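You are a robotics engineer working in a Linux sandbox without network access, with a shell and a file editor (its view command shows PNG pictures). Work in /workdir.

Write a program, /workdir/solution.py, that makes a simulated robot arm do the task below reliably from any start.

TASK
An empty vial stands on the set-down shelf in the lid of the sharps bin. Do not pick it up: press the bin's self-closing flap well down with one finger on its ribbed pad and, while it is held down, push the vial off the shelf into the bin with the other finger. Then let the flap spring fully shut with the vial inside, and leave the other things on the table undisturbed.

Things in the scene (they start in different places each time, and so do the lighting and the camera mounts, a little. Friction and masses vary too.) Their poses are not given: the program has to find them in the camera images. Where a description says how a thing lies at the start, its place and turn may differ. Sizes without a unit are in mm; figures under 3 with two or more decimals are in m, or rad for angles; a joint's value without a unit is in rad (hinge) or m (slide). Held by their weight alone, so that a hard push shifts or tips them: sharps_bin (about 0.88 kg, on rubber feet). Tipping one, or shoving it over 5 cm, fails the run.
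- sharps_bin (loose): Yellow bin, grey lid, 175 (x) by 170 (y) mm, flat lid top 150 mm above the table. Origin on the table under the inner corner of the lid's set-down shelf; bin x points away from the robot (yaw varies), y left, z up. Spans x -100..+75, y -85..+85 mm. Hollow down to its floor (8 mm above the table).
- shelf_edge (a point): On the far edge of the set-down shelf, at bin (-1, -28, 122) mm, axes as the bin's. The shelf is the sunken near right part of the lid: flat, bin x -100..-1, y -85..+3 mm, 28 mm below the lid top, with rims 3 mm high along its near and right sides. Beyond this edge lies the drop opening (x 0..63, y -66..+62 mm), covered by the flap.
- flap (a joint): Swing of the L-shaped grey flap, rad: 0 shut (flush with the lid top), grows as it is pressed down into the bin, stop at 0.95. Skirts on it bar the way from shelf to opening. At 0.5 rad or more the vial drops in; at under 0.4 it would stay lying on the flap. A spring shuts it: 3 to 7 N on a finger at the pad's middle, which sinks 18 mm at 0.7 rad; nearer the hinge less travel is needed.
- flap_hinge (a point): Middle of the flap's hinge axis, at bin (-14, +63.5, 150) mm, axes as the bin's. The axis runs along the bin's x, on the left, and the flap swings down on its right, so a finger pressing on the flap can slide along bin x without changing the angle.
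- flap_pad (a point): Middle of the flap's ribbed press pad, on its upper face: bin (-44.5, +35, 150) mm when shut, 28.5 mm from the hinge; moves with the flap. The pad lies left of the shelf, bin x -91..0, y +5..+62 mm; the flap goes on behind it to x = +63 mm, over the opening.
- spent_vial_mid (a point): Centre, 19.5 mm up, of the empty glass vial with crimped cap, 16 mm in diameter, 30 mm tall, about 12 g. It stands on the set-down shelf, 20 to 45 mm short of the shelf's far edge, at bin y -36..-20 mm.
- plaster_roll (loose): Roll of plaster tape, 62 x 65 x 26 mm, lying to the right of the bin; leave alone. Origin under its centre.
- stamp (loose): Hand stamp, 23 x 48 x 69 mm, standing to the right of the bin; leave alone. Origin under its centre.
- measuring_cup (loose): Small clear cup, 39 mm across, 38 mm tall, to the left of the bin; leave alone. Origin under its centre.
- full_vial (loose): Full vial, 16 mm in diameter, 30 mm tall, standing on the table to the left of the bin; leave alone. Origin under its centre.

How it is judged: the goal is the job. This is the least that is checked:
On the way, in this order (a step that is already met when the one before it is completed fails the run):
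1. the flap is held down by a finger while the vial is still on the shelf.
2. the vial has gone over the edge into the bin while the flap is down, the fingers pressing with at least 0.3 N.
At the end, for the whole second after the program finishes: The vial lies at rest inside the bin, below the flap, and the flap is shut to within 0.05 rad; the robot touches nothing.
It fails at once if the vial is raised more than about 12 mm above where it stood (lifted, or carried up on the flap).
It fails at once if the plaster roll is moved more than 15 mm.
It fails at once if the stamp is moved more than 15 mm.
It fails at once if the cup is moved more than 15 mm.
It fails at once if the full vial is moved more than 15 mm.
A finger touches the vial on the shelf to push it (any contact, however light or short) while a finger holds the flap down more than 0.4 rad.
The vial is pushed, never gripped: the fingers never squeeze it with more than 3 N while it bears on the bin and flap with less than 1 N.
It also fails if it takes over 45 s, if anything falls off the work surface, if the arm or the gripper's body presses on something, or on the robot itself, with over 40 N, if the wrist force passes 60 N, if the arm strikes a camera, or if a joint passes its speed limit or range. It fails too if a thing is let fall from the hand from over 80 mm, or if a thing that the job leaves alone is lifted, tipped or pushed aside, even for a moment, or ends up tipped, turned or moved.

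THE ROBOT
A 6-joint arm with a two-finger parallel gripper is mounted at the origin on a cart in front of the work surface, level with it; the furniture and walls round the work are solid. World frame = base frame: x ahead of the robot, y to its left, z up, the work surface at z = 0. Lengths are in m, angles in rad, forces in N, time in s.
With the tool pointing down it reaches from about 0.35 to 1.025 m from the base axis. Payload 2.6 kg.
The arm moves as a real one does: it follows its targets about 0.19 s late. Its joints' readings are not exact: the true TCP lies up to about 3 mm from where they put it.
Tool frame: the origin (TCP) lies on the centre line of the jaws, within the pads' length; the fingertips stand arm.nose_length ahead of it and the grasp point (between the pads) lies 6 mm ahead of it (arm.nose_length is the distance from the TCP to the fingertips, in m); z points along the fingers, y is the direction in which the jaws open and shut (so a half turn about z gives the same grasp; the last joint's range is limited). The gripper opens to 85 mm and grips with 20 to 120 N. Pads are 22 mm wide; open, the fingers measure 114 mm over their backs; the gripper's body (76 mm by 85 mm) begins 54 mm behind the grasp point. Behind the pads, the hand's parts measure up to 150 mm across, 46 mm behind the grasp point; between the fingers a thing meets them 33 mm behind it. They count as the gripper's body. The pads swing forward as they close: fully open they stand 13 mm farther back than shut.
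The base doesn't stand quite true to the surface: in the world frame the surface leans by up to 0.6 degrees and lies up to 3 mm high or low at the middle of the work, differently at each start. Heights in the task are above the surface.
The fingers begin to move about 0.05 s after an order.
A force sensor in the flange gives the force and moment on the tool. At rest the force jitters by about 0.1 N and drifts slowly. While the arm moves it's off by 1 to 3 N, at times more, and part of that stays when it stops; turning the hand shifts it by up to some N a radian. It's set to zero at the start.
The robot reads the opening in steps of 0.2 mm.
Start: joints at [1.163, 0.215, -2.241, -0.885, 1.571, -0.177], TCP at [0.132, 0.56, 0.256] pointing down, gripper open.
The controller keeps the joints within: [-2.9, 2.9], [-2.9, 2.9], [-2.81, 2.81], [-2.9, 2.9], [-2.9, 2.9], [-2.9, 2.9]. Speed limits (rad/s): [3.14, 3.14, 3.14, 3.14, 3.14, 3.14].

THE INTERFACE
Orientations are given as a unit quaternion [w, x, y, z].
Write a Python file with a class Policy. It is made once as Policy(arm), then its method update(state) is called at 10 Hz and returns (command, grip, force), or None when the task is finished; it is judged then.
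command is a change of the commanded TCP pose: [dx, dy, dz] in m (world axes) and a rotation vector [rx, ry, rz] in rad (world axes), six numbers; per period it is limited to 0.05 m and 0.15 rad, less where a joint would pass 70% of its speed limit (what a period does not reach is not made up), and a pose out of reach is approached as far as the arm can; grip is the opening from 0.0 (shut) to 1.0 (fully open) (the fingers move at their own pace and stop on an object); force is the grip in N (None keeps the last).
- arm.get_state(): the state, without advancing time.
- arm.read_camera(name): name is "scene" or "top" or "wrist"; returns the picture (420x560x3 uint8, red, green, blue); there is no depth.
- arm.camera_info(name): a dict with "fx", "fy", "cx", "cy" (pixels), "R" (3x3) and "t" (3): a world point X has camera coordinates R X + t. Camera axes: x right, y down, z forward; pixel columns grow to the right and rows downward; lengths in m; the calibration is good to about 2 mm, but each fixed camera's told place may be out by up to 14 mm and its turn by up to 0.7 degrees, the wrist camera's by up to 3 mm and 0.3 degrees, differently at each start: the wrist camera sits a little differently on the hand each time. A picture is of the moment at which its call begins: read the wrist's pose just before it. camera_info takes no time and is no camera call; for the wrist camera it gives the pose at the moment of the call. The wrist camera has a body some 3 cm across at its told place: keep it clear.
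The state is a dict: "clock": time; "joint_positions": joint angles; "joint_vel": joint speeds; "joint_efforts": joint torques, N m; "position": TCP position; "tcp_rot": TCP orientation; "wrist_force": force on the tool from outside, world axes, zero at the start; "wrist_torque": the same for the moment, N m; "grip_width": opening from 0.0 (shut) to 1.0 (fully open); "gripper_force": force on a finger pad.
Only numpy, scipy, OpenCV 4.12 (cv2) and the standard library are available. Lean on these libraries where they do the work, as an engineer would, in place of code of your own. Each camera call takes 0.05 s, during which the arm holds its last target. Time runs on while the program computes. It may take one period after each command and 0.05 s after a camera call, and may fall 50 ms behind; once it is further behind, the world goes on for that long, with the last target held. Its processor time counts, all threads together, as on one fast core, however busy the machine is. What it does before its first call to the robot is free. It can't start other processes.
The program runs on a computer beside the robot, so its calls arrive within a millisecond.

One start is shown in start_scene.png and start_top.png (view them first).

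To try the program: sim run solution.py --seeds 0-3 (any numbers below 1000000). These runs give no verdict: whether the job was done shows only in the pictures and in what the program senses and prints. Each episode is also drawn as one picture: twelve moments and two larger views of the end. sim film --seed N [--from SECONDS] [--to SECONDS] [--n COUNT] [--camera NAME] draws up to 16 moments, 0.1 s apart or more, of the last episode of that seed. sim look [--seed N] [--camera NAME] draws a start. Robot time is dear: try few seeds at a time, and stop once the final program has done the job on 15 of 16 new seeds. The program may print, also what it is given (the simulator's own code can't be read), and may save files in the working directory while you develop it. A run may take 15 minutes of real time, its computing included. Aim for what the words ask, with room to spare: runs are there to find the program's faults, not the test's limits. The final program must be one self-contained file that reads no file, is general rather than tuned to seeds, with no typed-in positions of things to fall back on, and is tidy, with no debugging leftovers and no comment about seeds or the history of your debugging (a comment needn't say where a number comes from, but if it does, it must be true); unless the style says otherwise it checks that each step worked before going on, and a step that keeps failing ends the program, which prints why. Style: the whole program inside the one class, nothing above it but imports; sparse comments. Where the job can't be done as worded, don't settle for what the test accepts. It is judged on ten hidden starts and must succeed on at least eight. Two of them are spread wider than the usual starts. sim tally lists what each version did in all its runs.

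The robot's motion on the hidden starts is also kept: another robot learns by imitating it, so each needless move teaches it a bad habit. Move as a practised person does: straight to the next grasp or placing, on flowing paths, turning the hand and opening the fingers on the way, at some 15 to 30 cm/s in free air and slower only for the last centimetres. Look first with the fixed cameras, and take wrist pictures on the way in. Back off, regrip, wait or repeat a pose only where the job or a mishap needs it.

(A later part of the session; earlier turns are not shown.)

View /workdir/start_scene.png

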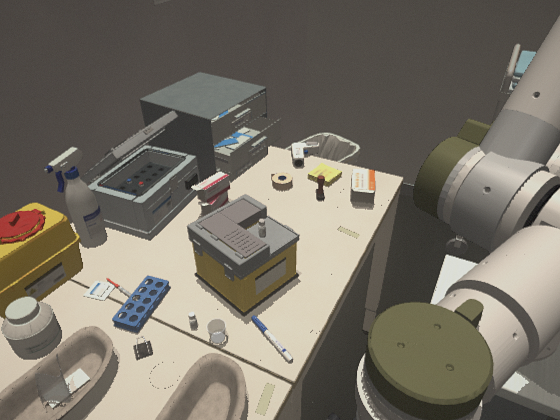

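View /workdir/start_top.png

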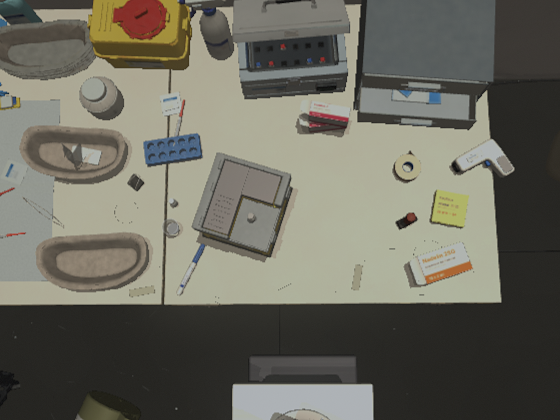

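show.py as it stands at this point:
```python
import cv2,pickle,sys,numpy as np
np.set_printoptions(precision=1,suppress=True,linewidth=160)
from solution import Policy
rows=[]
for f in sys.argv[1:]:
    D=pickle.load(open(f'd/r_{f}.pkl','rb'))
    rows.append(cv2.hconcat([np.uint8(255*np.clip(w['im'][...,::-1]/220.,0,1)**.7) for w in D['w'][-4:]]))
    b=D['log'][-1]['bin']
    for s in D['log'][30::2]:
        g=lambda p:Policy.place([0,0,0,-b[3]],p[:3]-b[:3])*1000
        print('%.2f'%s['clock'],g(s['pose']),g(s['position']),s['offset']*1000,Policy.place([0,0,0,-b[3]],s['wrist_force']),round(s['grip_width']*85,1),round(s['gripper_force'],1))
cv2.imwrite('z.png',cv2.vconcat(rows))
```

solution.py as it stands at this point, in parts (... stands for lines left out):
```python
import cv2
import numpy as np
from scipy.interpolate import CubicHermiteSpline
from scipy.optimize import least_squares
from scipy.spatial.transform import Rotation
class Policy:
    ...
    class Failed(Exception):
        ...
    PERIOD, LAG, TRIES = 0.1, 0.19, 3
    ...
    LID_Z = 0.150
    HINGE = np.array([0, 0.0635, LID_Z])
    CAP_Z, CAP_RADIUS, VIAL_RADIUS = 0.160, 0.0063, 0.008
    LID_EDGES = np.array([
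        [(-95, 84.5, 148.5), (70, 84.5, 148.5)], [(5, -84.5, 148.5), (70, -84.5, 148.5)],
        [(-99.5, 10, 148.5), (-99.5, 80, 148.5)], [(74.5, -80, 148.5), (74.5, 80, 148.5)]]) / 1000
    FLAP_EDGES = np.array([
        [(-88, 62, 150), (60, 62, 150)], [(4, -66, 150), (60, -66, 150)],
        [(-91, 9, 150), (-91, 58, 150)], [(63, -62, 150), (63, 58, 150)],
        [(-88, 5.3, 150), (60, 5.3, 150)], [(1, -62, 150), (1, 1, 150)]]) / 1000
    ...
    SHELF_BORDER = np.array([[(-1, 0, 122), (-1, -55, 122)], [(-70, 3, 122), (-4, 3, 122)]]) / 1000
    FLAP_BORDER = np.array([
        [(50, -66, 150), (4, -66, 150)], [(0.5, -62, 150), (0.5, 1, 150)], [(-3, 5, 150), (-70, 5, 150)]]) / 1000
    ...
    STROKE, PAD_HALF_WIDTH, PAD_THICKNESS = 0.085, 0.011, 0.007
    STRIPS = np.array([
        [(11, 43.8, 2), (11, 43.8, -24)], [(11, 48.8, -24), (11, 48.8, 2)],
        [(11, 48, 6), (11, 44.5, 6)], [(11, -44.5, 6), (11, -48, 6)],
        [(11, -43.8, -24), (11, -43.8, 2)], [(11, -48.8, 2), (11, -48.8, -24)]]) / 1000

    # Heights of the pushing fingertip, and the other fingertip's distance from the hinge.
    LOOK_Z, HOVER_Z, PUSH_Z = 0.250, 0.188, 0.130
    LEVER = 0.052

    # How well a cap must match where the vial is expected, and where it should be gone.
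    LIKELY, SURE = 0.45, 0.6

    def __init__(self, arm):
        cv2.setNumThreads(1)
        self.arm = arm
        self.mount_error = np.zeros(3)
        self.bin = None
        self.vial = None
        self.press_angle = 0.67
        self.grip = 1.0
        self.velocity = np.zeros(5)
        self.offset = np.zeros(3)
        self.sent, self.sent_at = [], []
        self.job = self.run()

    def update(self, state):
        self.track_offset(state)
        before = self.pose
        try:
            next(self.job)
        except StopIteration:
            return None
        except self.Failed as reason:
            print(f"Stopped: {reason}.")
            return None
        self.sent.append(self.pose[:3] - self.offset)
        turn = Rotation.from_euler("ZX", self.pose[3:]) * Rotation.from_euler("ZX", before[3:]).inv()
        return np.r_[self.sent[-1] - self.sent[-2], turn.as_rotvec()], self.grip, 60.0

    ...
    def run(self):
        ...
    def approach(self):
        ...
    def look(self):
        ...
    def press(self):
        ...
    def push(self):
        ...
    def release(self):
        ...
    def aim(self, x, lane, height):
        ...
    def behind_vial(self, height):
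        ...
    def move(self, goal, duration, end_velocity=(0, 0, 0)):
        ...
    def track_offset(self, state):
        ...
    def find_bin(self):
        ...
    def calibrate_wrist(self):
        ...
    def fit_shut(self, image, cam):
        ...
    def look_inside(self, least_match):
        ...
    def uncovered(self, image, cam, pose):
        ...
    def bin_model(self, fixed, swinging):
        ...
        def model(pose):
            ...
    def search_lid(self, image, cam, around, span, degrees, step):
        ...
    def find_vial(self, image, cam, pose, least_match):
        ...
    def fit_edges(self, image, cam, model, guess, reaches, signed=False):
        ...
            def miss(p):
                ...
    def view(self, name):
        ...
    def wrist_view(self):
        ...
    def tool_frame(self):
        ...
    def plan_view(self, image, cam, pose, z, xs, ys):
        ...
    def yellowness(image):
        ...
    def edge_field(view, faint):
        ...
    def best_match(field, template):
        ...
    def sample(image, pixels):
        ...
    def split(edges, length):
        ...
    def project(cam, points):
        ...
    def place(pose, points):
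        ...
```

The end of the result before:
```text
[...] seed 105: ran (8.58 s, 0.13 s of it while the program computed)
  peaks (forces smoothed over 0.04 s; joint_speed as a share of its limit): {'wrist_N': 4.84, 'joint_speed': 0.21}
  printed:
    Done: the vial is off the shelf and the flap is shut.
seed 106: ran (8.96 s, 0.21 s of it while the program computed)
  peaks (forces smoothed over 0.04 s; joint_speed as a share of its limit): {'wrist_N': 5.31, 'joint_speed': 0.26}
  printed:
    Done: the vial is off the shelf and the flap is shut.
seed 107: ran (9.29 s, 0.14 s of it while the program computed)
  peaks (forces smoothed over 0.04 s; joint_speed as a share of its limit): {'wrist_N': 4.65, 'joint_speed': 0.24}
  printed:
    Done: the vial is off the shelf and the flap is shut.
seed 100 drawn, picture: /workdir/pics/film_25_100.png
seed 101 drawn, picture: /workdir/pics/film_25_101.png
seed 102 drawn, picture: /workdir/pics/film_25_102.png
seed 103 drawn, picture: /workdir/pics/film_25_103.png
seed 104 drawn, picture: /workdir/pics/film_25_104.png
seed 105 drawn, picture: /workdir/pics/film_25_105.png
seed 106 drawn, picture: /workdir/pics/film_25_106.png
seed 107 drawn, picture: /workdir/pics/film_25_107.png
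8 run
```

```bash
cd /workdir; sim run solution.py --seeds 108-115 | tee b2.txt | grep -v drawn
cat > films.py <<'E'
import subprocess,re,cv2
T={100:9.02,101:9.06,102:8.85,103:9.11,104:8.5,105:8.58,106:8.96,107:9.29}
T.update({int(a):float(b) for a,b in re.findall(r'seed (\d+): \w+ \(([\d.]+) s',open('b2.txt').read())})
R=[]
for s,t in T.items():
    o=subprocess.run(f'sim film --seed {s} --from {t-3.0:.2f} --to {t-.6:.2f} --n 4 --camera wrist'.split(),capture_output=True,text=True).stdout
    im=cv2.imread(o.split()[-1]);im=cv2.resize(im,(1000,int(1000*im.shape[0]/im.shape[1])),interpolation=cv2.INTER_AREA)
    cv2.putText(im,str(s),(5,im.shape[0]-8),0,.7,(0,0,255),2);R.append(im)
cv2.imwrite('z.png',cv2.hconcat([cv2.vconcat(R[:8]),cv2.vconcat(R[8:])]))
E
python3 films.py
```

View /workdir/z.png

```text
seed 108: ran (8.71 s, 0.36 s of it while the program computed)
  peaks (forces smoothed over 0.04 s; joint_speed as a share of its limit): {'wrist_N': 5.09, 'joint_speed': 0.21}
  printed:
    Done: the vial is off the shelf and the flap is shut.
seed 109: ran (8.84 s, 0.39 s of it while the program computed)
  peaks (forces smoothed over 0.04 s; joint_speed as a share of its limit): {'wrist_N': 5.06, 'joint_speed': 0.22}
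  printed:
    Done: the vial is off the shelf and the flap is shut.
seed 110: ran (9.34 s, 0.39 s of it while the program computed)
  peaks (forces smoothed over 0.04 s; joint_speed as a share of its limit): {'wrist_N': 5.6, 'joint_speed': 0.24}
  printed:
    Done: the vial is off the shelf and the flap is shut.
seed 111: ran (9.5 s, 0.55 s of it while the program computed)
  peaks (forces smoothed over 0.04 s; joint_speed as a share of its limit): {'wrist_N': 5.94, 'joint_speed': 0.29}
  printed:
    Done: the vial is off the shelf and the flap is shut.
seed 112: ran (8.4 s, 0.05 s of it while the program computed)
  peaks (forces smoothed over 0.04 s; joint_speed as a share of its limit): {'wrist_N': 5.48, 'joint_speed': 0.21}
  printed:
    Done: the vial is off the shelf and the flap is shut.
seed 113: ran (9.02 s, 0.07 s of it while the program computed)
  peaks (forces smoothed over 0.04 s; joint_speed as a share of its limit): {'wrist_N': 5.6, 'joint_speed': 0.23}
  printed:
    Done: the vial is off the shelf and the flap is shut.
seed 114: ran (9.52 s, 0.47 s of it while the program computed)
  peaks (forces smoothed over 0.04 s; joint_speed as a share of its limit): {'wrist_N': 5.55, 'joint_speed': 0.28}
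  printed:
    Done: the vial is off the shelf and the flap is shut.
seed 115: ran (9.45 s, 0.05 s of it while the program computed)
  peaks (forces smoothed over 0.04 s; joint_speed as a share of its limit): {'wrist_N': 11.55, 'joint_speed': 0.24}
  printed:
    Done: the vial is off the shelf and the flap is shut.
8 run
```

```text
read_image /workdir/z.png failed: ret.returncode=1, ret.stderr=b'convert: the picture is 2000x6000 pixels; each side may be at most 4096\n'
```

```bash
cd /workdir; python3 -c "
import cv2,numpy as np
a=cv2.imread('z.png')
R=[cv2.resize(a[i*750:(i+1)*750,j*1000:(j+1)*1000],(500,375),interpolation=cv2.INTER_AREA) for j in (0,1) for i in range(8)]
cv2.imwrite('z2.png',cv2.vconcat([cv2.hconcat(R[k:k+4]) for k in range(0,16,4)]))"; sim film --seed 115 --from 4.2 --to 7.6 --n 16 --camera wrist
```

View /workdir/z2.png

```text
picture: /workdir/pics/part_17_115.png
```

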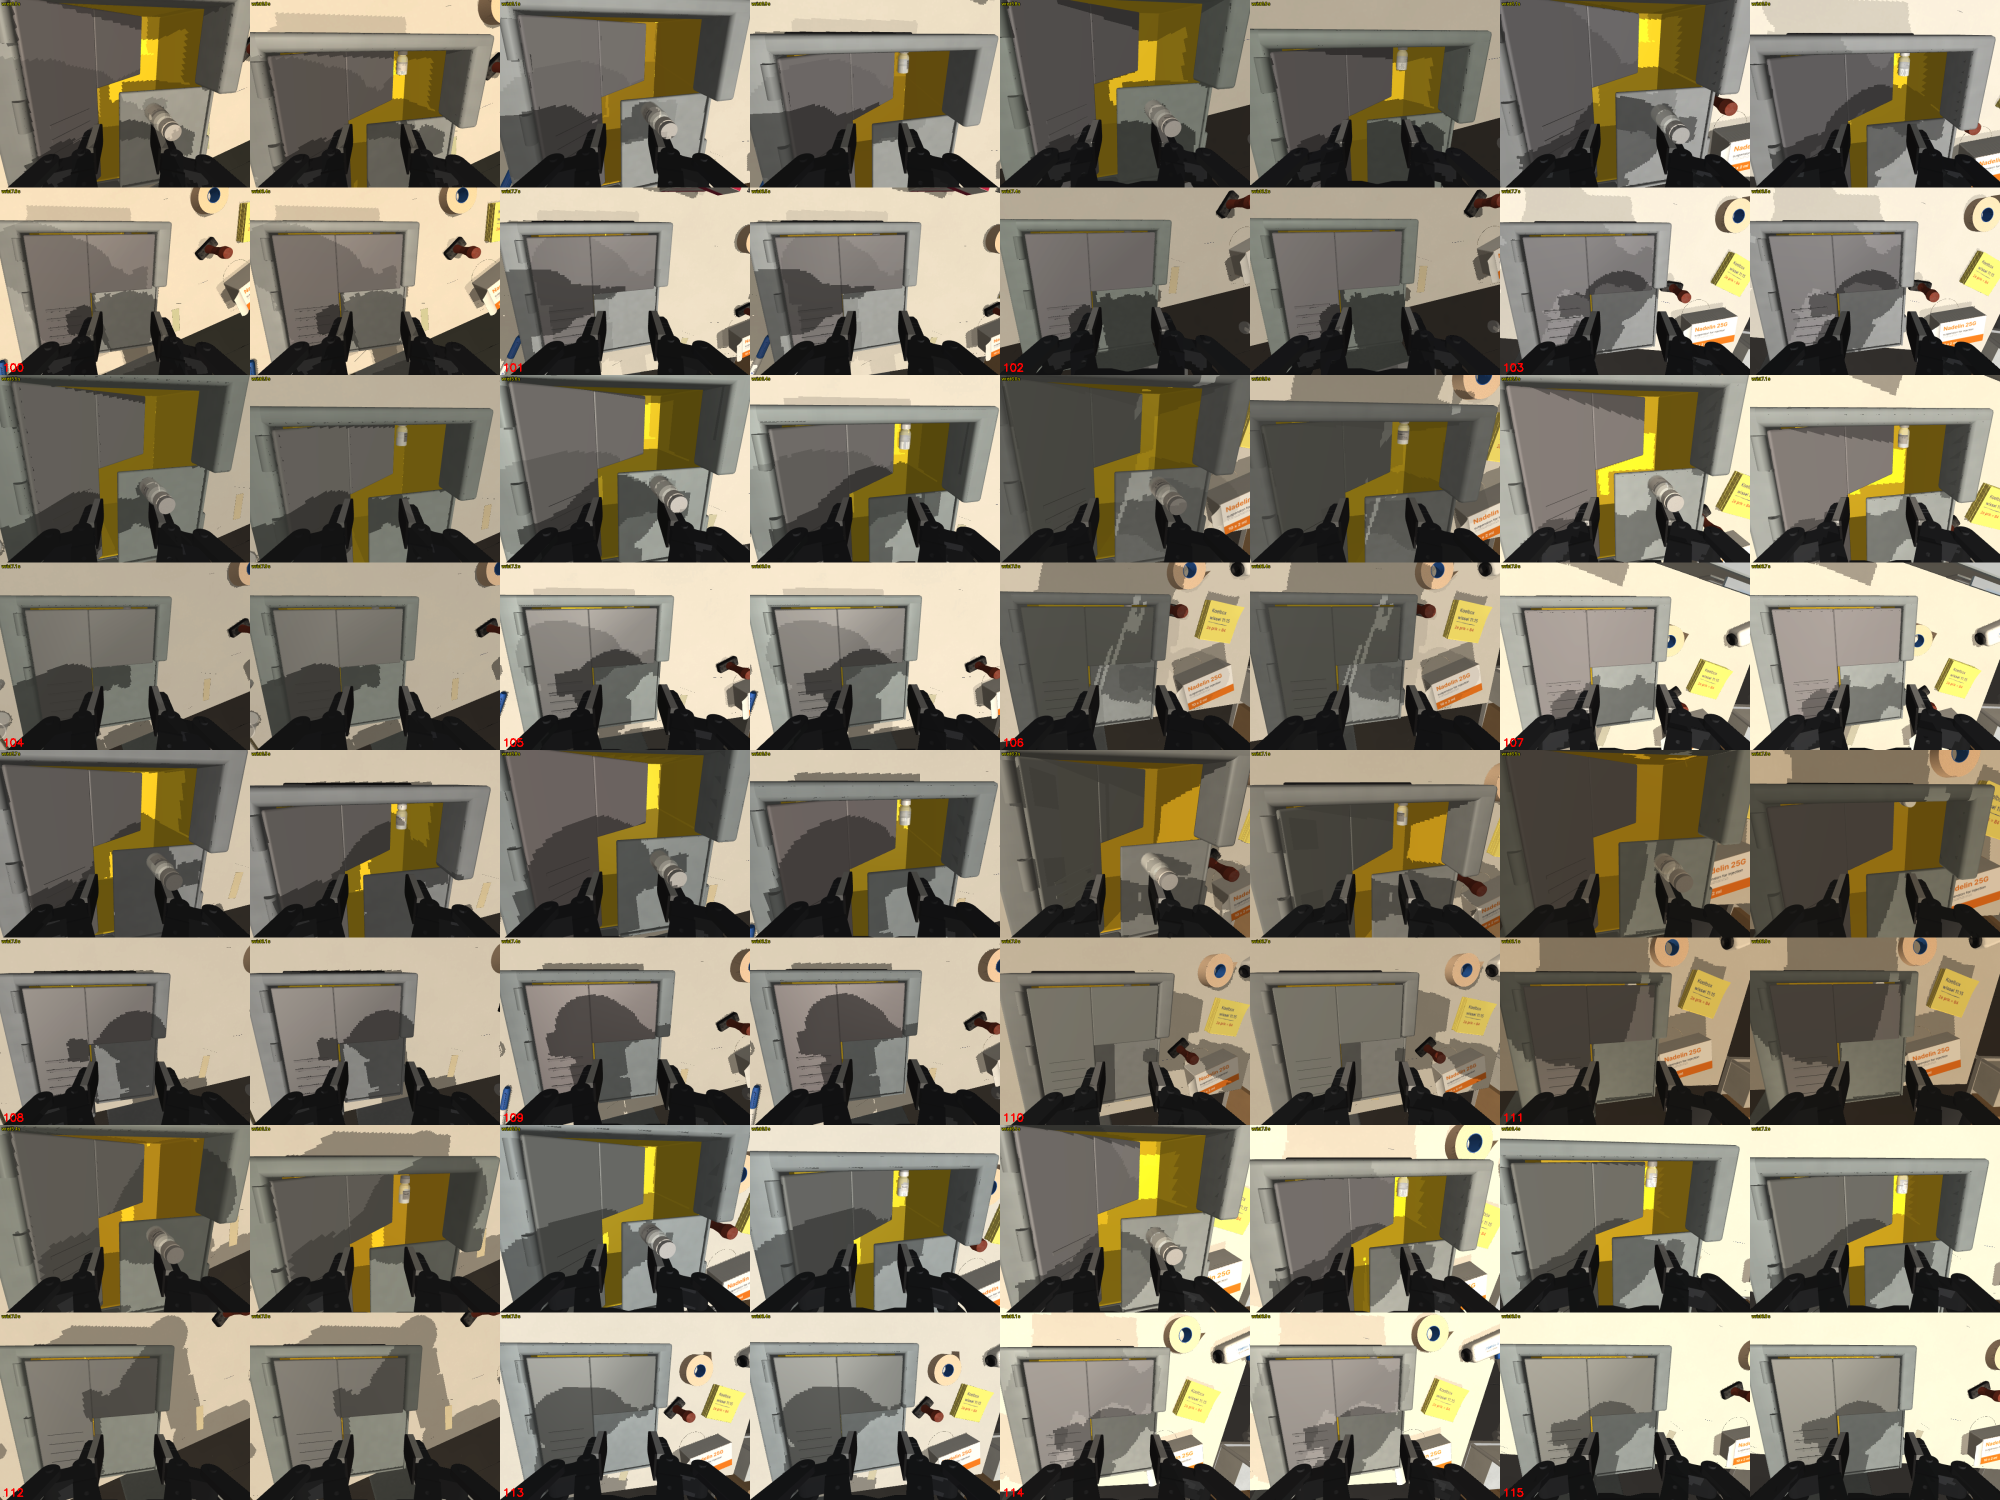

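View /workdir/pics/part_17_115.png

```bash
cd /workdir; mv d/r_* d/old; cat solution.py dev_tail.py > dev.py; sim run dev.py --seeds 115; sed -i "s/\[30::2\]/[32:]/" show.py; python3 show.py $(ls d/r_* | sed 's/d.r_//;s/.pkl//')
```

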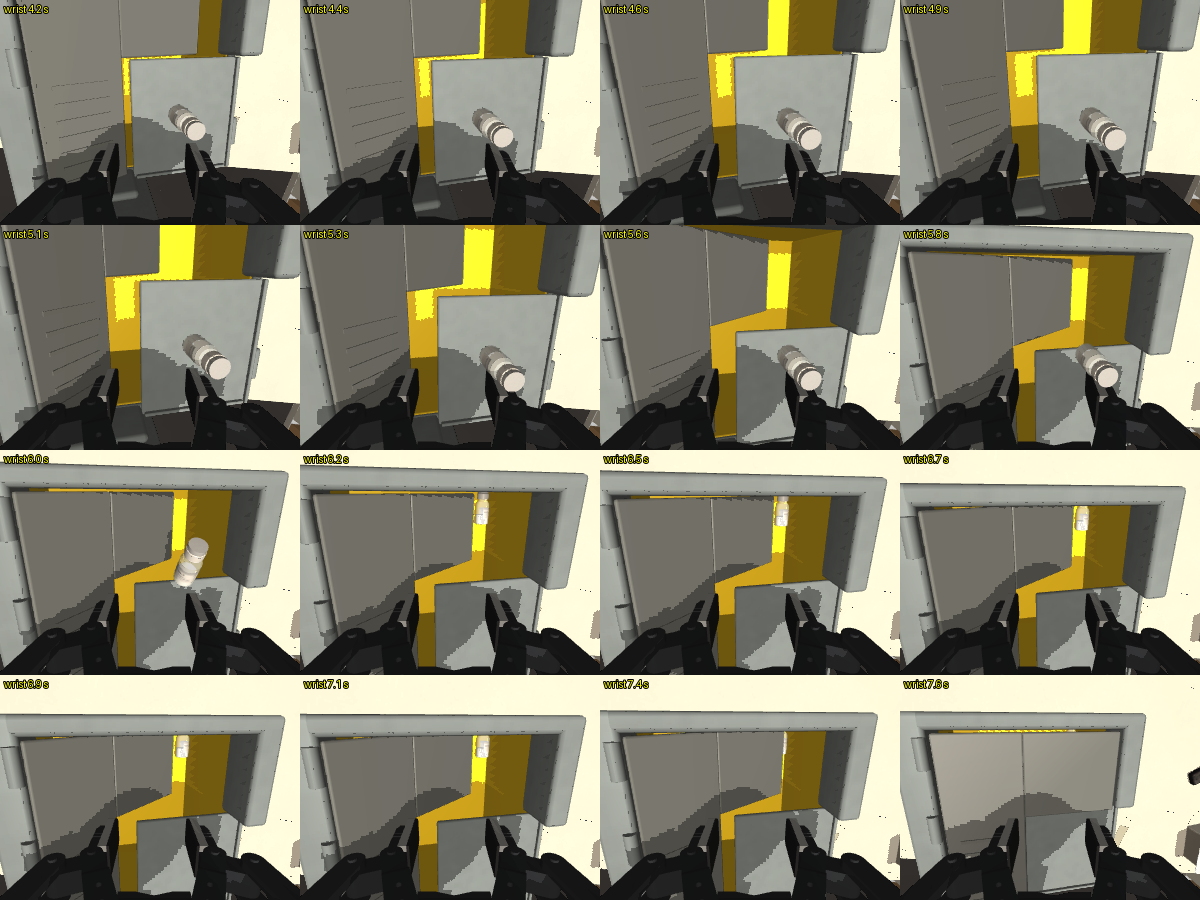

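```text
seed 115: ran (9.4 s)
  peaks (forces smoothed over 0.04 s; joint_speed as a share of its limit): {'wrist_N': 11.55, 'joint_speed': 0.24}
  printed:
    top (array([0.47  , 0.055 , 0.    , 0.2094]), 0.6279510855674744)
    0.00 fit [ 0.0021 -0.0003  0.0032] 1.0
    2.70 fit [ 0.4772  0.0555 -0.0015  0.2285] 0.68
          vial [-0.045  -0.0356] 0.88
    3.45 fit [ 0.4766  0.0545 -0.002   0.2264] 0.92
          vial [-0.0446 -0.0348] 0.91
    4.60 fit [0.4767 0.0549 0.2281 0.6934] 1.0
          vial [-0.0454 -0.0352] 0.91
    6.15 fit [0.4865 0.0592 0.2236 0.637 ] 0.95
          vial None 0.34
    7.00 fit [0.4866 0.0593 0.228  0.6414] 0.94
          vial None 0.39
    8.05 fit [ 0.4869  0.0587 -0.0026  0.2161] 0.68
          vial None 0.28
    Done: the vial is off the shelf and the flap is shut.
    d/r_470_55.pkl
seed 115 drawn, picture: /workdir/pics/film_34_115.png
1 run
3.35 [-81.1  -6.2 204.4] [-78.9  -3.8 231.4] [2.1 0.4 9.2] [ 3.8  4.1 -0.6] 50.1 0.0
3.45 [-81.1  -6.2 195.5] [-79.4  -5.6 222.1] [2.2 0.3 9.2] [ 2.2  2.2 -0.9] 50.1 0.0
3.60 [-81.1  -6.2 186.8] [-80.5  -6.9 208.8] [2.3 0.2 9.3] [ 1.9  3.1 -1.3] 49.3 0.0
3.70 [-81.2  -6.3 178.5] [-79.7  -7.2 202.8] [2.5 0.1 9.5] [ 1.6  2.9 -0.2] 49.3 0.0
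3.80 [-81.2  -6.3 170.9] [-79.6  -7.3 194.7] [2.7 0.1 9.6] [ 1.7  2.6 -0.9] 49.3 0.0
3.90 [-81.3  -6.3 163.9] [-79.6  -7.3 186.1] [ 2.9 -0.   9.6] [ 3.1  3.6 -0.7] 49.3 0.0
4.00 [-81.4  -6.4 157.9] [-79.6  -7.3 177.8] [ 3.1 -0.1  9.5] [0.8 3.9 2.6] 49.3 1.4
4.10 [-81.4  -6.4 152.9] [-79.6  -7.  170.2] [ 3.3 -0.1  9.5] [1.7 5.6 1.6] 49.3 1.6
4.20 [-81.5  -6.4 149.2] [-79.4  -7.1 163.6] [ 3.6 -0.1  9.5] [1.8 5.5 3. ] 49.3 1.6
4.30 [-81.5  -6.5 146.8] [-79.5  -7.2 157.8] [ 3.8 -0.2  9.6] [3.3 3.4 3. ] 49.3 1.6
4.40 [-81.5  -6.5 146. ] [-79.7  -7.1 152.9] [ 4.  -0.2  9.6] [2.2 4.2 3.2] 49.3 1.6
4.50 [-81.5  -6.5 146. ] [-80.6  -6.9 148.6] [ 4.1 -0.2  9.5] [3.8 3.5 4. ] 49.3 1.6
4.60 [-80.3  -6.4 146. ] [-82.2  -6.5 144.9] [ 4.  -0.3  9.1] [3.7 3.1 3.4] 49.3 1.6
4.75 [-76.8  -6.4 146. ] [-83.3  -6.  142.7] [ 3.7 -0.3  8.7] [5.6 2.  3. ] 49.7 1.8
4.85 [-71.6  -6.3 146. ] [-83.3  -5.9 142.6] [ 3.4 -0.3  8.3] [5.4 1.3 2.7] 49.7 1.8
4.95 [-65.   -6.3 146. ] [-83.8  -4.6 140.6] [ 2.7 -0.1  7.6] [5.1 2.3 3.8] 49.7 2.0
5.05 [-57.5  -6.2 145.9] [-81.8  -4.2 139.3] [ 1.9 -0.   6.7] [-5.6  1.   8.5] 49.7 4.5
5.15 [-49.6  -6.1 145.9] [-76.   -3.8 139.5] [1.2 0.1 6. ] [-3.3  1.8  3.8] 49.7 2.8
5.25 [-41.7  -6.  145.9] [-68.7  -4.1 139.9] [0.7 0.3 5.3] [-0.9  0.5  1.6] 49.7 1.7
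5.35 [-34.2  -5.9 145.9] [-60.7  -4.3 140.6] [0.2 0.4 4.7] [-1.4 -0.3  1.5] 49.7 1.8
5.45 [-27.7  -5.8 145.9] [-52.5  -4.5 141.2] [-0.2  0.4  4.2] [-0.1  1.1  1.9] 49.7 1.7
5.55 [-22.4  -5.7 145.9] [-44.4  -4.6 141.8] [-0.6  0.5  3.7] [-1.4  1.5  1.6] 49.7 1.7
5.65 [-19.   -5.7 145.9] [-35.7  -4.9 143.2] [-0.8  0.6  3.4] [-0.   1.   1.1] 49.7 1.5
5.75 [-17.7  -5.7 145.9] [-27.8  -5.1 144.8] [-0.8  0.6  3.4] [-0.1  1.   0.7] 49.7 1.4
5.85 [-17.7  -5.7 145.9] [-22.1  -5.2 145.9] [-0.7  0.7  3.4] [-1.   1.2  0.4] 49.7 1.4
5.95 [-17.7  -5.7 145.9] [-18.7  -5.3 146.5] [-0.6  0.8  3.5] [-1.2  1.1  1. ] 49.7 1.4
6.05 [-17.7  -5.7 145.9] [-17.4  -5.3 146.8] [-0.5  0.8  3.6] [-0.6  1.1  1.3] 49.7 1.4
6.15 [-16.6  -5.4 145.9] [-16.8  -5.2 146.8] [-0.5  0.9  3.8] [-0.4  1.4  1.9] 49.7 1.5
6.30 [-14.   -4.9 145.9] [-16.5  -5.2 146.9] [-0.3  1.   3.9] [-0.2  1.1  1.7] 49.7 1.5
6.40 [-10.9  -4.3 145.9] [-16.1  -5.3 146.9] [-0.2  1.1  4. ] [-0.8  1.5  1.8] 49.7 1.5
6.50 [ -8.3  -3.8 145.9] [-14.5  -5.1 146.9] [-0.   1.1  4.1] [-1.6  0.8  1.1] 49.7 1.5
6.60 [ -7.2  -3.6 145.9] [-12.   -4.7 147.1] [0.1 1.2 4.3] [-0.5  0.8  1.3] 49.7 1.5
6.70 [ -7.2  -3.6 145.9] [ -9.3  -4.2 147.2] [0.3 1.2 4.4] [-1.3  1.4  0.7] 49.7 1.5
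6.80 [ -7.2  -3.6 145.9] [ -7.4  -3.8 147.3] [0.4 1.2 4.6] [-0.8  0.6  0.8] 49.7 1.5
6.90 [ -7.2  -3.6 145.9] [ -6.7  -3.6 147.4] [0.5 1.3 4.8] [-0.6  0.4  0.8] 49.7 1.5
7.00 [ -7.2  -4.4 149.1] [ -6.6  -3.6 147.5] [0.6 1.3 5. ] [-0.7  0.4  0.6] 49.7 1.5
7.15 [ -7.2  -6.7 157.6] [ -6.7  -3.3 146.8] [0.6 1.3 5. ] [0.3 1.7 1.4] 49.7 1.5
7.25 [ -7.2  -9.9 169.6] [ -6.9  -3.  146.2] [0.6 1.5 4.8] [4.6 2.2 2. ] 49.7 1.6
7.35 [ -7.1 -13.6 183.4] [ -7.8  -3.6 149.1] [0.5 1.7 4.4] [ 2.5 -0.4 -2.1] 49.7 1.3
7.45 [ -7.1 -17.2 197.2] [ -8.1  -5.4 158.1] [0.3 1.9 4.2] [ 1.9  0.8 -0.3] 49.7 0.9
7.55 [ -7.  -20.4 209.2] [ -7.9  -8.3 170.2] [0.2 2.1 4.1] [2.2 2.9 0.3] 49.7 0.5
7.65 [ -7.  -22.7 217.7] [ -7.6 -11.5 183.6] [0.1 2.4 4. ] [ 2.8  3.3 -1.3] 49.7 0.0
7.75 [ -7.  -23.6 220.9] [ -7.3 -15.1 196.9] [0.  2.6 3.9] [ 2.3  3.7 -1. ] 49.7 0.0
7.85 [ -7.  -23.6 220.9] [ -7.1 -18.3 208.2] [-0.   2.9  3.8] [ 2.2  3.6 -1. ] 49.7 0.0
7.95 [ -7.  -23.6 220.9] [ -6.9 -20.3 215.7] [-0.1  3.1  3.7] [ 2.7  2.7 -0.9] 49.7 0.0
8.05 [ -7.  -23.6 220.9] [ -6.9 -22.1 219. ] [-0.1  3.2  3.6] [ 2.   2.8 -1.2] 49.7 0.0
```

```bash
cd /workdir; cat > edit.py <<'E'
s=open('solution.py').read()
def rep(a,b):
    global s
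    assert s.count(a)==1,(a,s.count(a)); s=s.replace(a,b)
rep('''        self.sent.append(self.pose[:3] - self.offset)
''','''        # Part of the height offset is joint friction, which lets go when the descent ends.
        self.sent.append(self.pose[:3] - self.offset * (1, 1, 0.6))
''')
rep('0.250, 0.188, 0.130','0.250, 0.189, 0.131')
rep('self.press_angle = 0.67','self.press_angle = 0.68')
open('solution.py','w').write(s)
E
python3 edit.py; mv d/r_* d/old; cat solution.py dev_tail.py > dev.py; sim run dev.py --seeds 115,1
python3 - <<'E'
import pickle,glob,numpy as np
for f in glob.glob('/workdir/d/r_*'):
    L=pickle.load(open(f,'rb'))['log'];lo=min(s['pose'][2] for s in L)
    print(f,np.round([(s['position'][2]-lo)*1000 for s in L if s['pose'][2]<lo+.0005],1))
E
```

```text
seed 115: ran (8.82 s, 0.27 s of it while the program computed)
  peaks (forces smoothed over 0.04 s; joint_speed as a share of its limit): {'wrist_N': 5.12, 'joint_speed': 0.23}
  printed:
    top (array([0.47  , 0.055 , 0.    , 0.2094]), 0.6279510855674744)
    0.00 fit [ 0.0021 -0.0003  0.0032] 1.0
    2.70 fit [ 0.4769  0.0554 -0.0016  0.2268] 0.57
          vial [-0.0446 -0.0356] 0.9
    3.55 fit [ 0.4766  0.0545 -0.002   0.2266] 0.92
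          vial [-0.0446 -0.0348] 0.9
    4.87 fit [0.4767 0.055  0.2287 0.6565] 1.0
          vial [-0.0454 -0.0352] 0.9
    6.42 fit [0.4776 0.0552 0.2347 0.6569] 1.0
          vial None 0.34
    7.47 fit [ 0.4777  0.0559 -0.0023  0.2293] 0.71
          vial None 0.29
    Done: the vial is off the shelf and the flap is shut.
    d/r_470_55.pkl
seed 1: ran (8.82 s, 0.28 s of it while the program computed)
  peaks (forces smoothed over 0.04 s; joint_speed as a share of its limit): {'wrist_N': 5.35, 'joint_speed': 0.22}
  printed:
    top (array([0.58  , 0.055 , 0.    , 0.2793]), 0.6699326634407043)
    0.00 fit [ 0.0001 -0.0021 -0.0003] 1.0
    2.90 fit [ 0.5908  0.0386 -0.002   0.3238] 0.95
          vial [-0.0374 -0.03  ] 0.89
    3.82 fit [ 0.5902  0.0382 -0.0019  0.3223] 0.89
          vial [-0.037 -0.03 ] 0.9
    5.03 fit [0.5906 0.0389 0.3256 0.6559] 0.94
          vial [-0.0378 -0.0304] 0.91
    6.38 fit [0.5912 0.0392 0.3359 0.6657] 0.88
          vial None 0.39
    7.42 fit [ 0.5915  0.0382 -0.0024  0.32  ] 0.7
          vial None 0.3
    Done: the vial is off the shelf and the flap is shut.
    d/r_580_55.pkl
seed 1 drawn, picture: /workdir/pics/film_36_1.png
seed 115 drawn, picture: /workdir/pics/film_36_115.png
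2 run
/workdir/d/r_470_55.pkl [ 8.5  4.8  2.4  1.3  1.3  0.1 -2.1 -1.4 -0.2  0.7  1.2  1.5  1.7  1.8
  1.8  1.9  1.9]
/workdir/d/r_580_55.pkl [7.8 4.4 2.5 1.6 1.4 1.1 0.7 1.  1.2 1.4 1.5 1.6 1.7 1.7 1.8]
```

```bash
cd /workdir; (sim run solution.py --seeds 200-207; sim run solution.py --seeds 208-215) > b2.txt; grep -v -e drawn -e printed b2.txt | sed 's/(forces.*limit)//' | paste -sd' ' | sed 's/seed/\nseed/g'
cat > films.py <<'E'
import subprocess,re,cv2
T={int(a):float(b) for a,b in re.findall(r'seed (\d+): \w+ \(([\d.]+) s',open('b2.txt').read())}
R=[]
for s,t in T.items():
    o=subprocess.run(f'sim film --seed {s} --from {t-3.0:.2f} --to {t-.6:.2f} --n 4 --camera wrist'.split(),capture_output=True,text=True).stdout
    im=cv2.resize(cv2.imread(o.split()[-1]),(500,375),interpolation=cv2.INTER_AREA)
    cv2.putText(im,str(s),(5,367),0,.7,(0,0,255),2);R.append(im)
cv2.imwrite('z.png',cv2.vconcat([cv2.hconcat(R[k:k+4]) for k in range(0,16,4)]))
E
python3 films.py; grep drawn b2.txt | tail -1
```

View /workdir/z.png

```text

seed 200: ran (8.69 s, 0.64 s of it while the program computed)   peaks : {'wrist_N': 6.2, 'joint_speed': 0.23}     Done: the vial is off the shelf and the flap is shut. 
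seed 201: ran (8.82 s, 0.57 s of it while the program computed)   peaks : {'wrist_N': 5.17, 'joint_speed': 0.23}     Done: the vial is off the shelf and the flap is shut. 
seed 202: ran (9.62 s, 0.78 s of it while the program computed)   peaks : {'wrist_N': 5.23, 'joint_speed': 0.23}     Done: the vial is off the shelf and the flap is shut. 
seed 203: ran (8.86 s, 0.51 s of it while the program computed)   peaks : {'wrist_N': 5.54, 'joint_speed': 0.25}     Done: the vial is off the shelf and the flap is shut. 
seed 204: ran (8.99 s, 0.14 s of it while the program computed)   peaks : {'wrist_N': 5.21, 'joint_speed': 0.2}     Done: the vial is off the shelf and the flap is shut. 
seed 205: ran (9.76 s, 0.61 s of it while the program computed)   peaks : {'wrist_N': 4.5, 'joint_speed': 0.25}     Done: the vial is off the shelf and the flap is shut. 
seed 206: ran (8.4 s, 0.05 s of it while the program computed)   peaks : {'wrist_N': 4.52, 'joint_speed': 0.21}     Done: the vial is off the shelf and the flap is shut. 
seed 207: ran (8.25 s)   peaks : {'wrist_N': 5.09, 'joint_speed': 0.22}     Done: the vial is off the shelf and the flap is shut. 8 run 
seed 208: ran (8.47 s, 0.42 s of it while the program computed)   peaks : {'wrist_N': 5.67, 'joint_speed': 0.22}     Done: the vial is off the shelf and the flap is shut. 
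seed 209: ran (9.02 s, 0.57 s of it while the program computed)   peaks : {'wrist_N': 5.51, 'joint_speed': 0.2}     Done: the vial is off the shelf and the flap is shut. 
seed 210: ran (9.62 s, 0.68 s of it while the program computed)   peaks : {'wrist_N': 5.96, 'joint_speed': 0.26}     Done: the vial is off the shelf and the flap is shut. 
seed 211: ran (8.97 s, 0.82 s of it while the program computed)   peaks : {'wrist_N': 5.63, 'joint_speed': 0.22}     Done: the vial is off the shelf and the flap is shut. 
seed 212: ran (8.85 s)   peaks : {'wrist_N': 5.25, 'joint_speed': 0.23}     Done: the vial is off the shelf and the flap is shut. 
seed 213: ran (8.97 s, 0.32 s of it while the program computed)   peaks : {'wrist_N': 5.7, 'joint_speed': 0.21}     Done: the vial is off the shelf and the flap is shut. 
seed 214: ran (8.83 s, 0.08 s of it while the program computed)   peaks : {'wrist_N': 5.46, 'joint_speed': 0.2}     Done: the vial is off the shelf and the flap is shut. 
seed 215: ran (8.76 s, 0.31 s of it while the program computed)   peaks : {'wrist_N': 5.32, 'joint_speed': 0.23}     Done: the vial is off the shelf and the flap is shut. 8 run
seed 215 drawn, picture: /workdir/pics/film_52_215.png
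```

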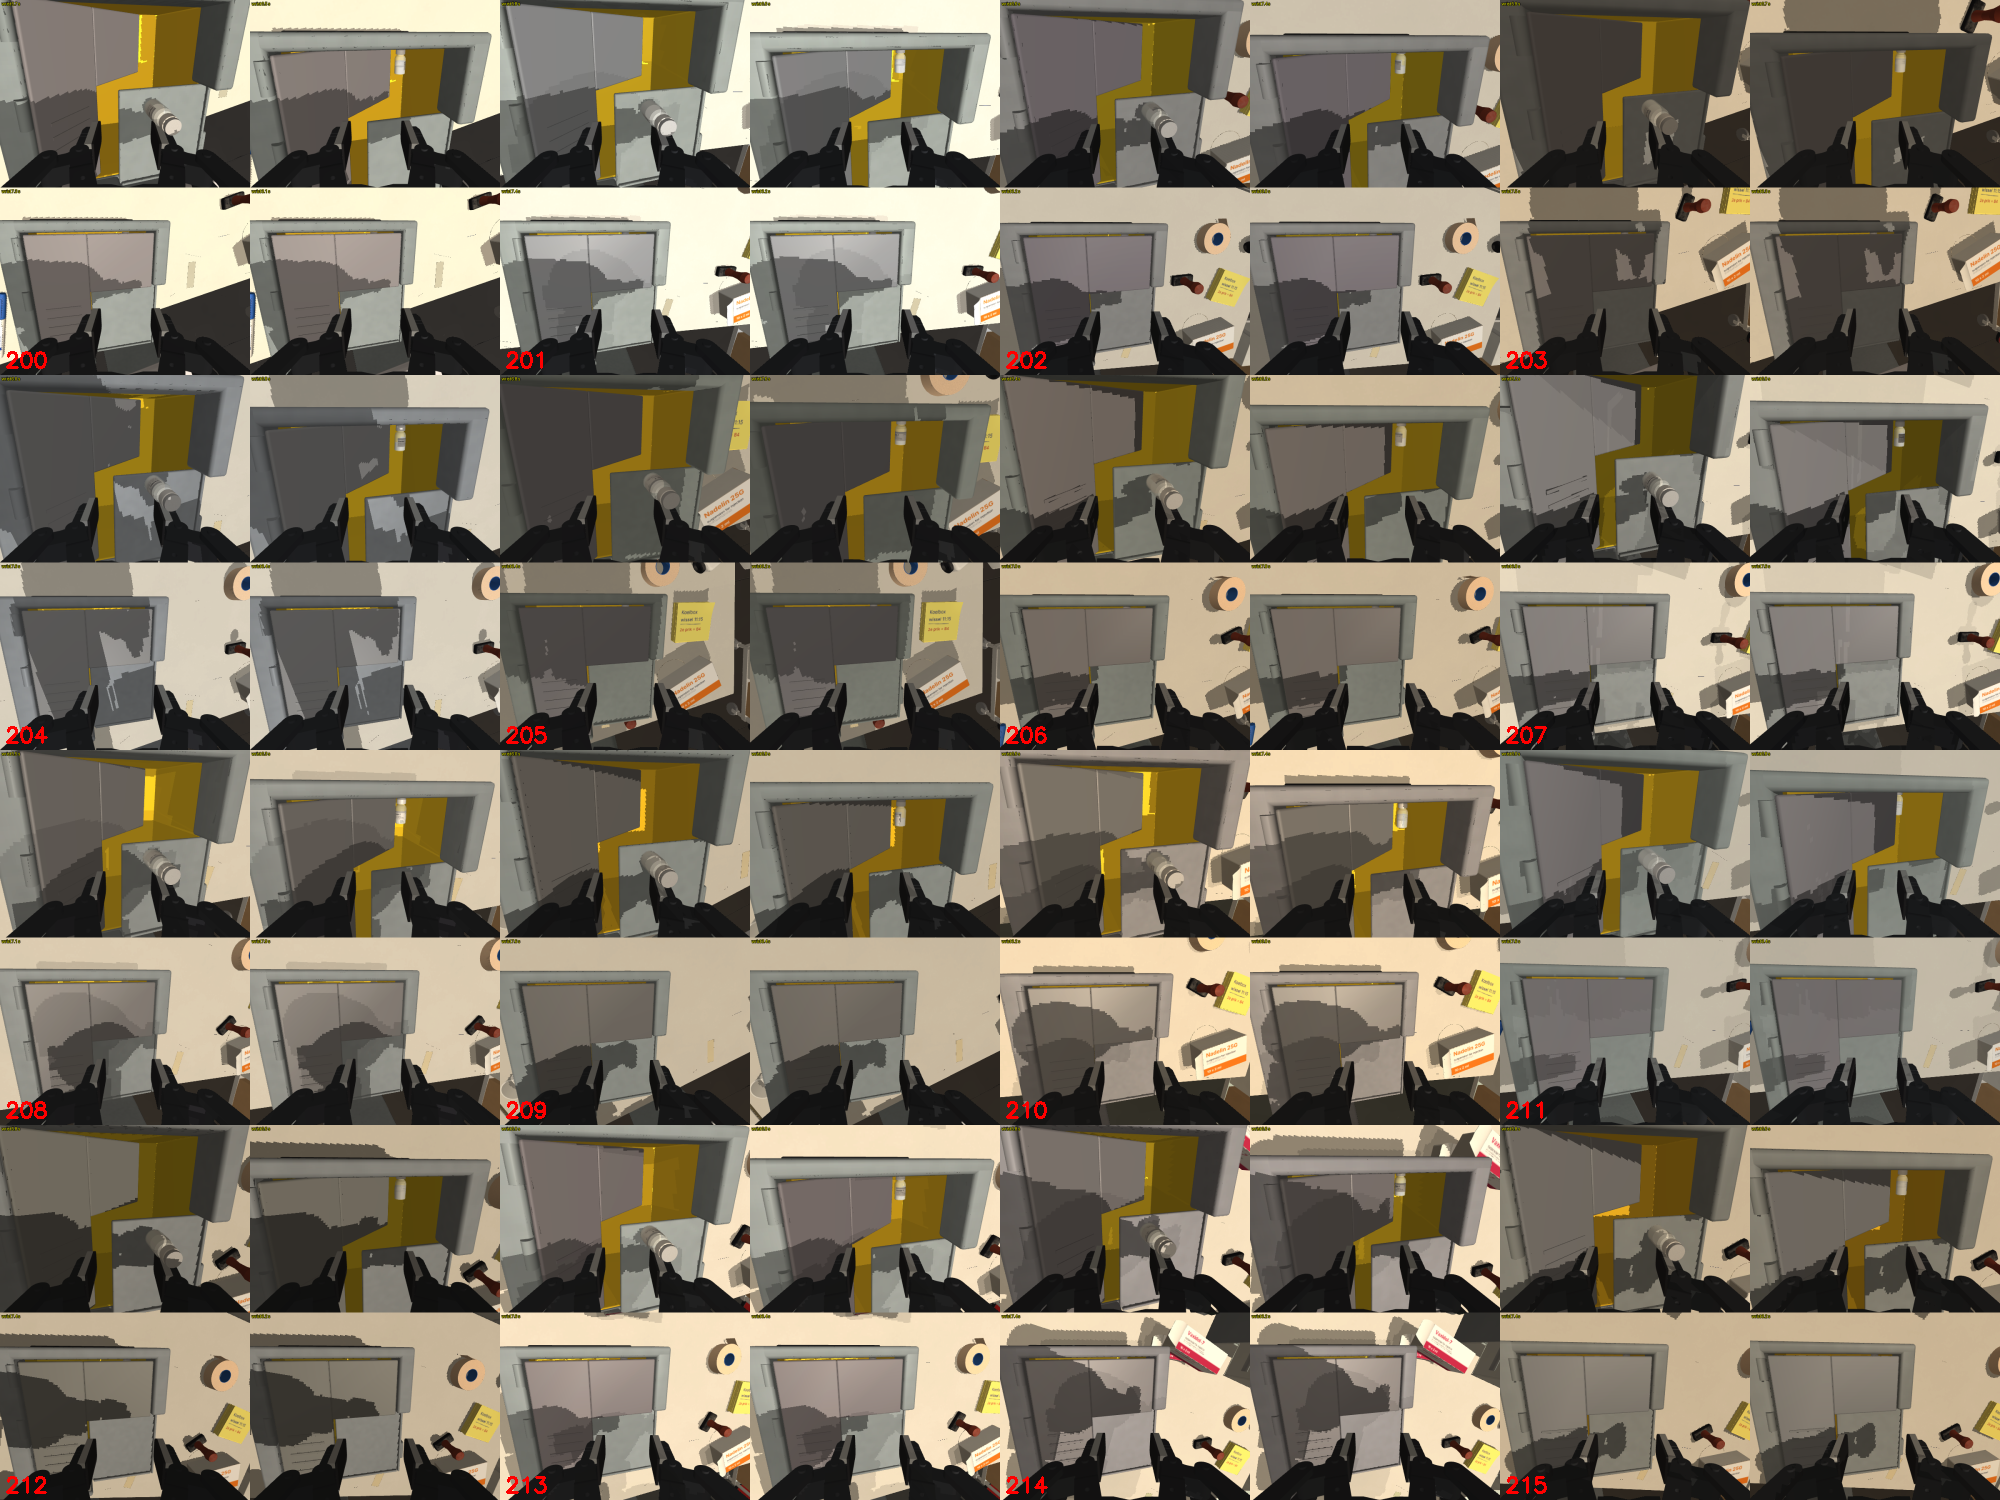

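View /workdir/pics/film_52_215.png

```bash
cd /workdir; sim tally; mkdir -p scratch; mv a.py t?.py vis.py v1.py coarse.py probe?.py dev*.py fault*.py edit.py show.py films.py final_candidate.py z*.png *.txt d scratch/ ; rm -rf __pycache__; ls; awk 'length>120' solution.py; grep -n '#\|print' solution.py
```

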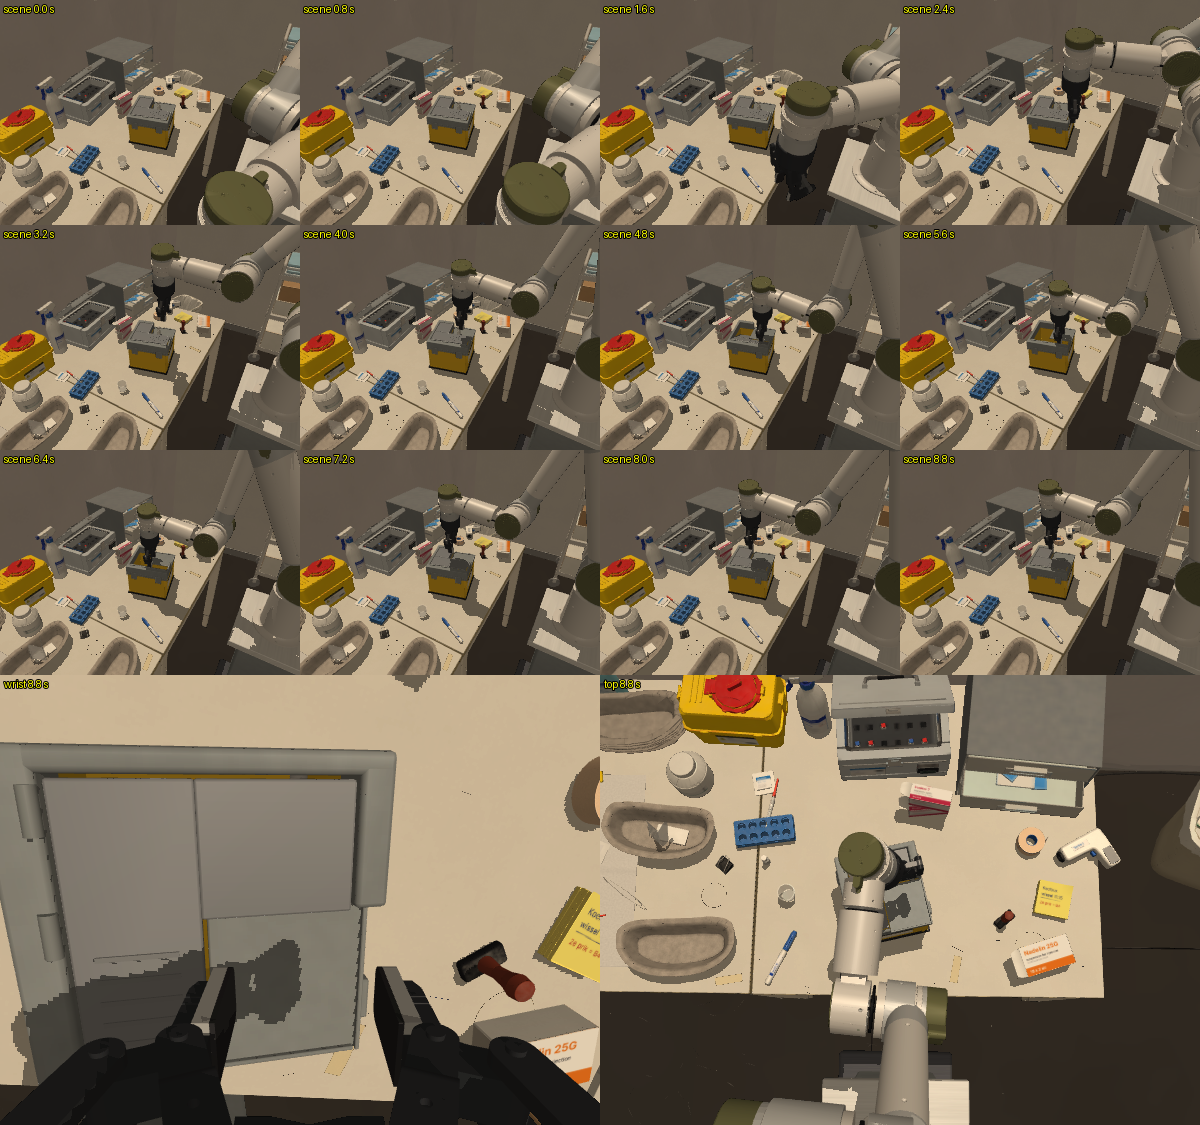

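```text
version 1, probe0.py: 1 runs, on seeds 0; peak wrist force 0 N, highest fall 0 mm, largest shift of a thing to be left alone 0 mm
version 2, probe1.py: 3 runs, on seeds 1,11,14; peak wrist force 2 N, highest fall 0 mm, largest shift of a thing to be left alone 0 mm
version 3, dev.py: 2 runs, on seeds 1,11; peak wrist force 10 N, highest fall 28 mm, largest shift of a thing to be left alone 0 mm
version 4, dev.py: 3 runs, on seeds 1,11,14; peak wrist force 5 N, highest fall 41 mm, largest shift of a thing to be left alone 0 mm
version 5, dev.py: 5 runs, on seeds 20-24; peak wrist force 6 N, highest fall 40 mm, largest shift of a thing to be left alone 0 mm
version 6, fault.py: 1 runs, on seeds 25; peak wrist force 6 N, highest fall 0 mm, largest shift of a thing to be left alone 0 mm
version 7, fault.py: 1 runs, on seeds 25; peak wrist force 5 N, highest fall 37 mm, largest shift of a thing to be left alone 0 mm
version 8, fault2.py: 1 runs, on seeds 21; peak wrist force 7 N, highest fall 49 mm, largest shift of a thing to be left alone 0 mm
version 9, solution.py: 16 runs, on seeds 100-115; peak wrist force 12 N, highest fall 39 mm, largest shift of a thing to be left alone 0 mm
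version 10, dev.py: 1 runs, on seeds 115; peak wrist force 12 N, highest fall 35 mm, largest shift of a thing to be left alone 0 mm
version 11, dev.py: 2 runs, on seeds 1,115; peak wrist force 5 N, highest fall 39 mm, largest shift of a thing to be left alone 0 mm
version 12, solution.py as it stands: 16 runs, on seeds 200-215; peak wrist force 6 N, highest fall 42 mm, largest shift of a thing to be left alone 0 mm
pics
scratch
solution.py
start_scene.png
start_top.png
21:    # Bin frame.
32:    # Borders of the yellow inside when the flap is down, with the yellow on their right.
37:    # Tool frame. STRIPS outlines the bright sides of the open pads, all in the same sense.
44:    # Heights of the pushing fingertip, and the other fingertip's distance from the hinge.
48:    # How well a cap must match where the vial is expected, and where it should be gone.
72:            print(f"Stopped: {reason}.")
74:        # Part of the height offset is joint friction, which lets go when the descent ends.
79:    # The job
90:                print("Done: the vial is off the shelf and the flap is shut.")
147:        # Rising along the flap's swing keeps the finger from shoving the bin sideways.
159:    # Motion
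197:    # Perception
216:            print("The pads are not seen clearly: using the wrist camera's stated mount.")
```

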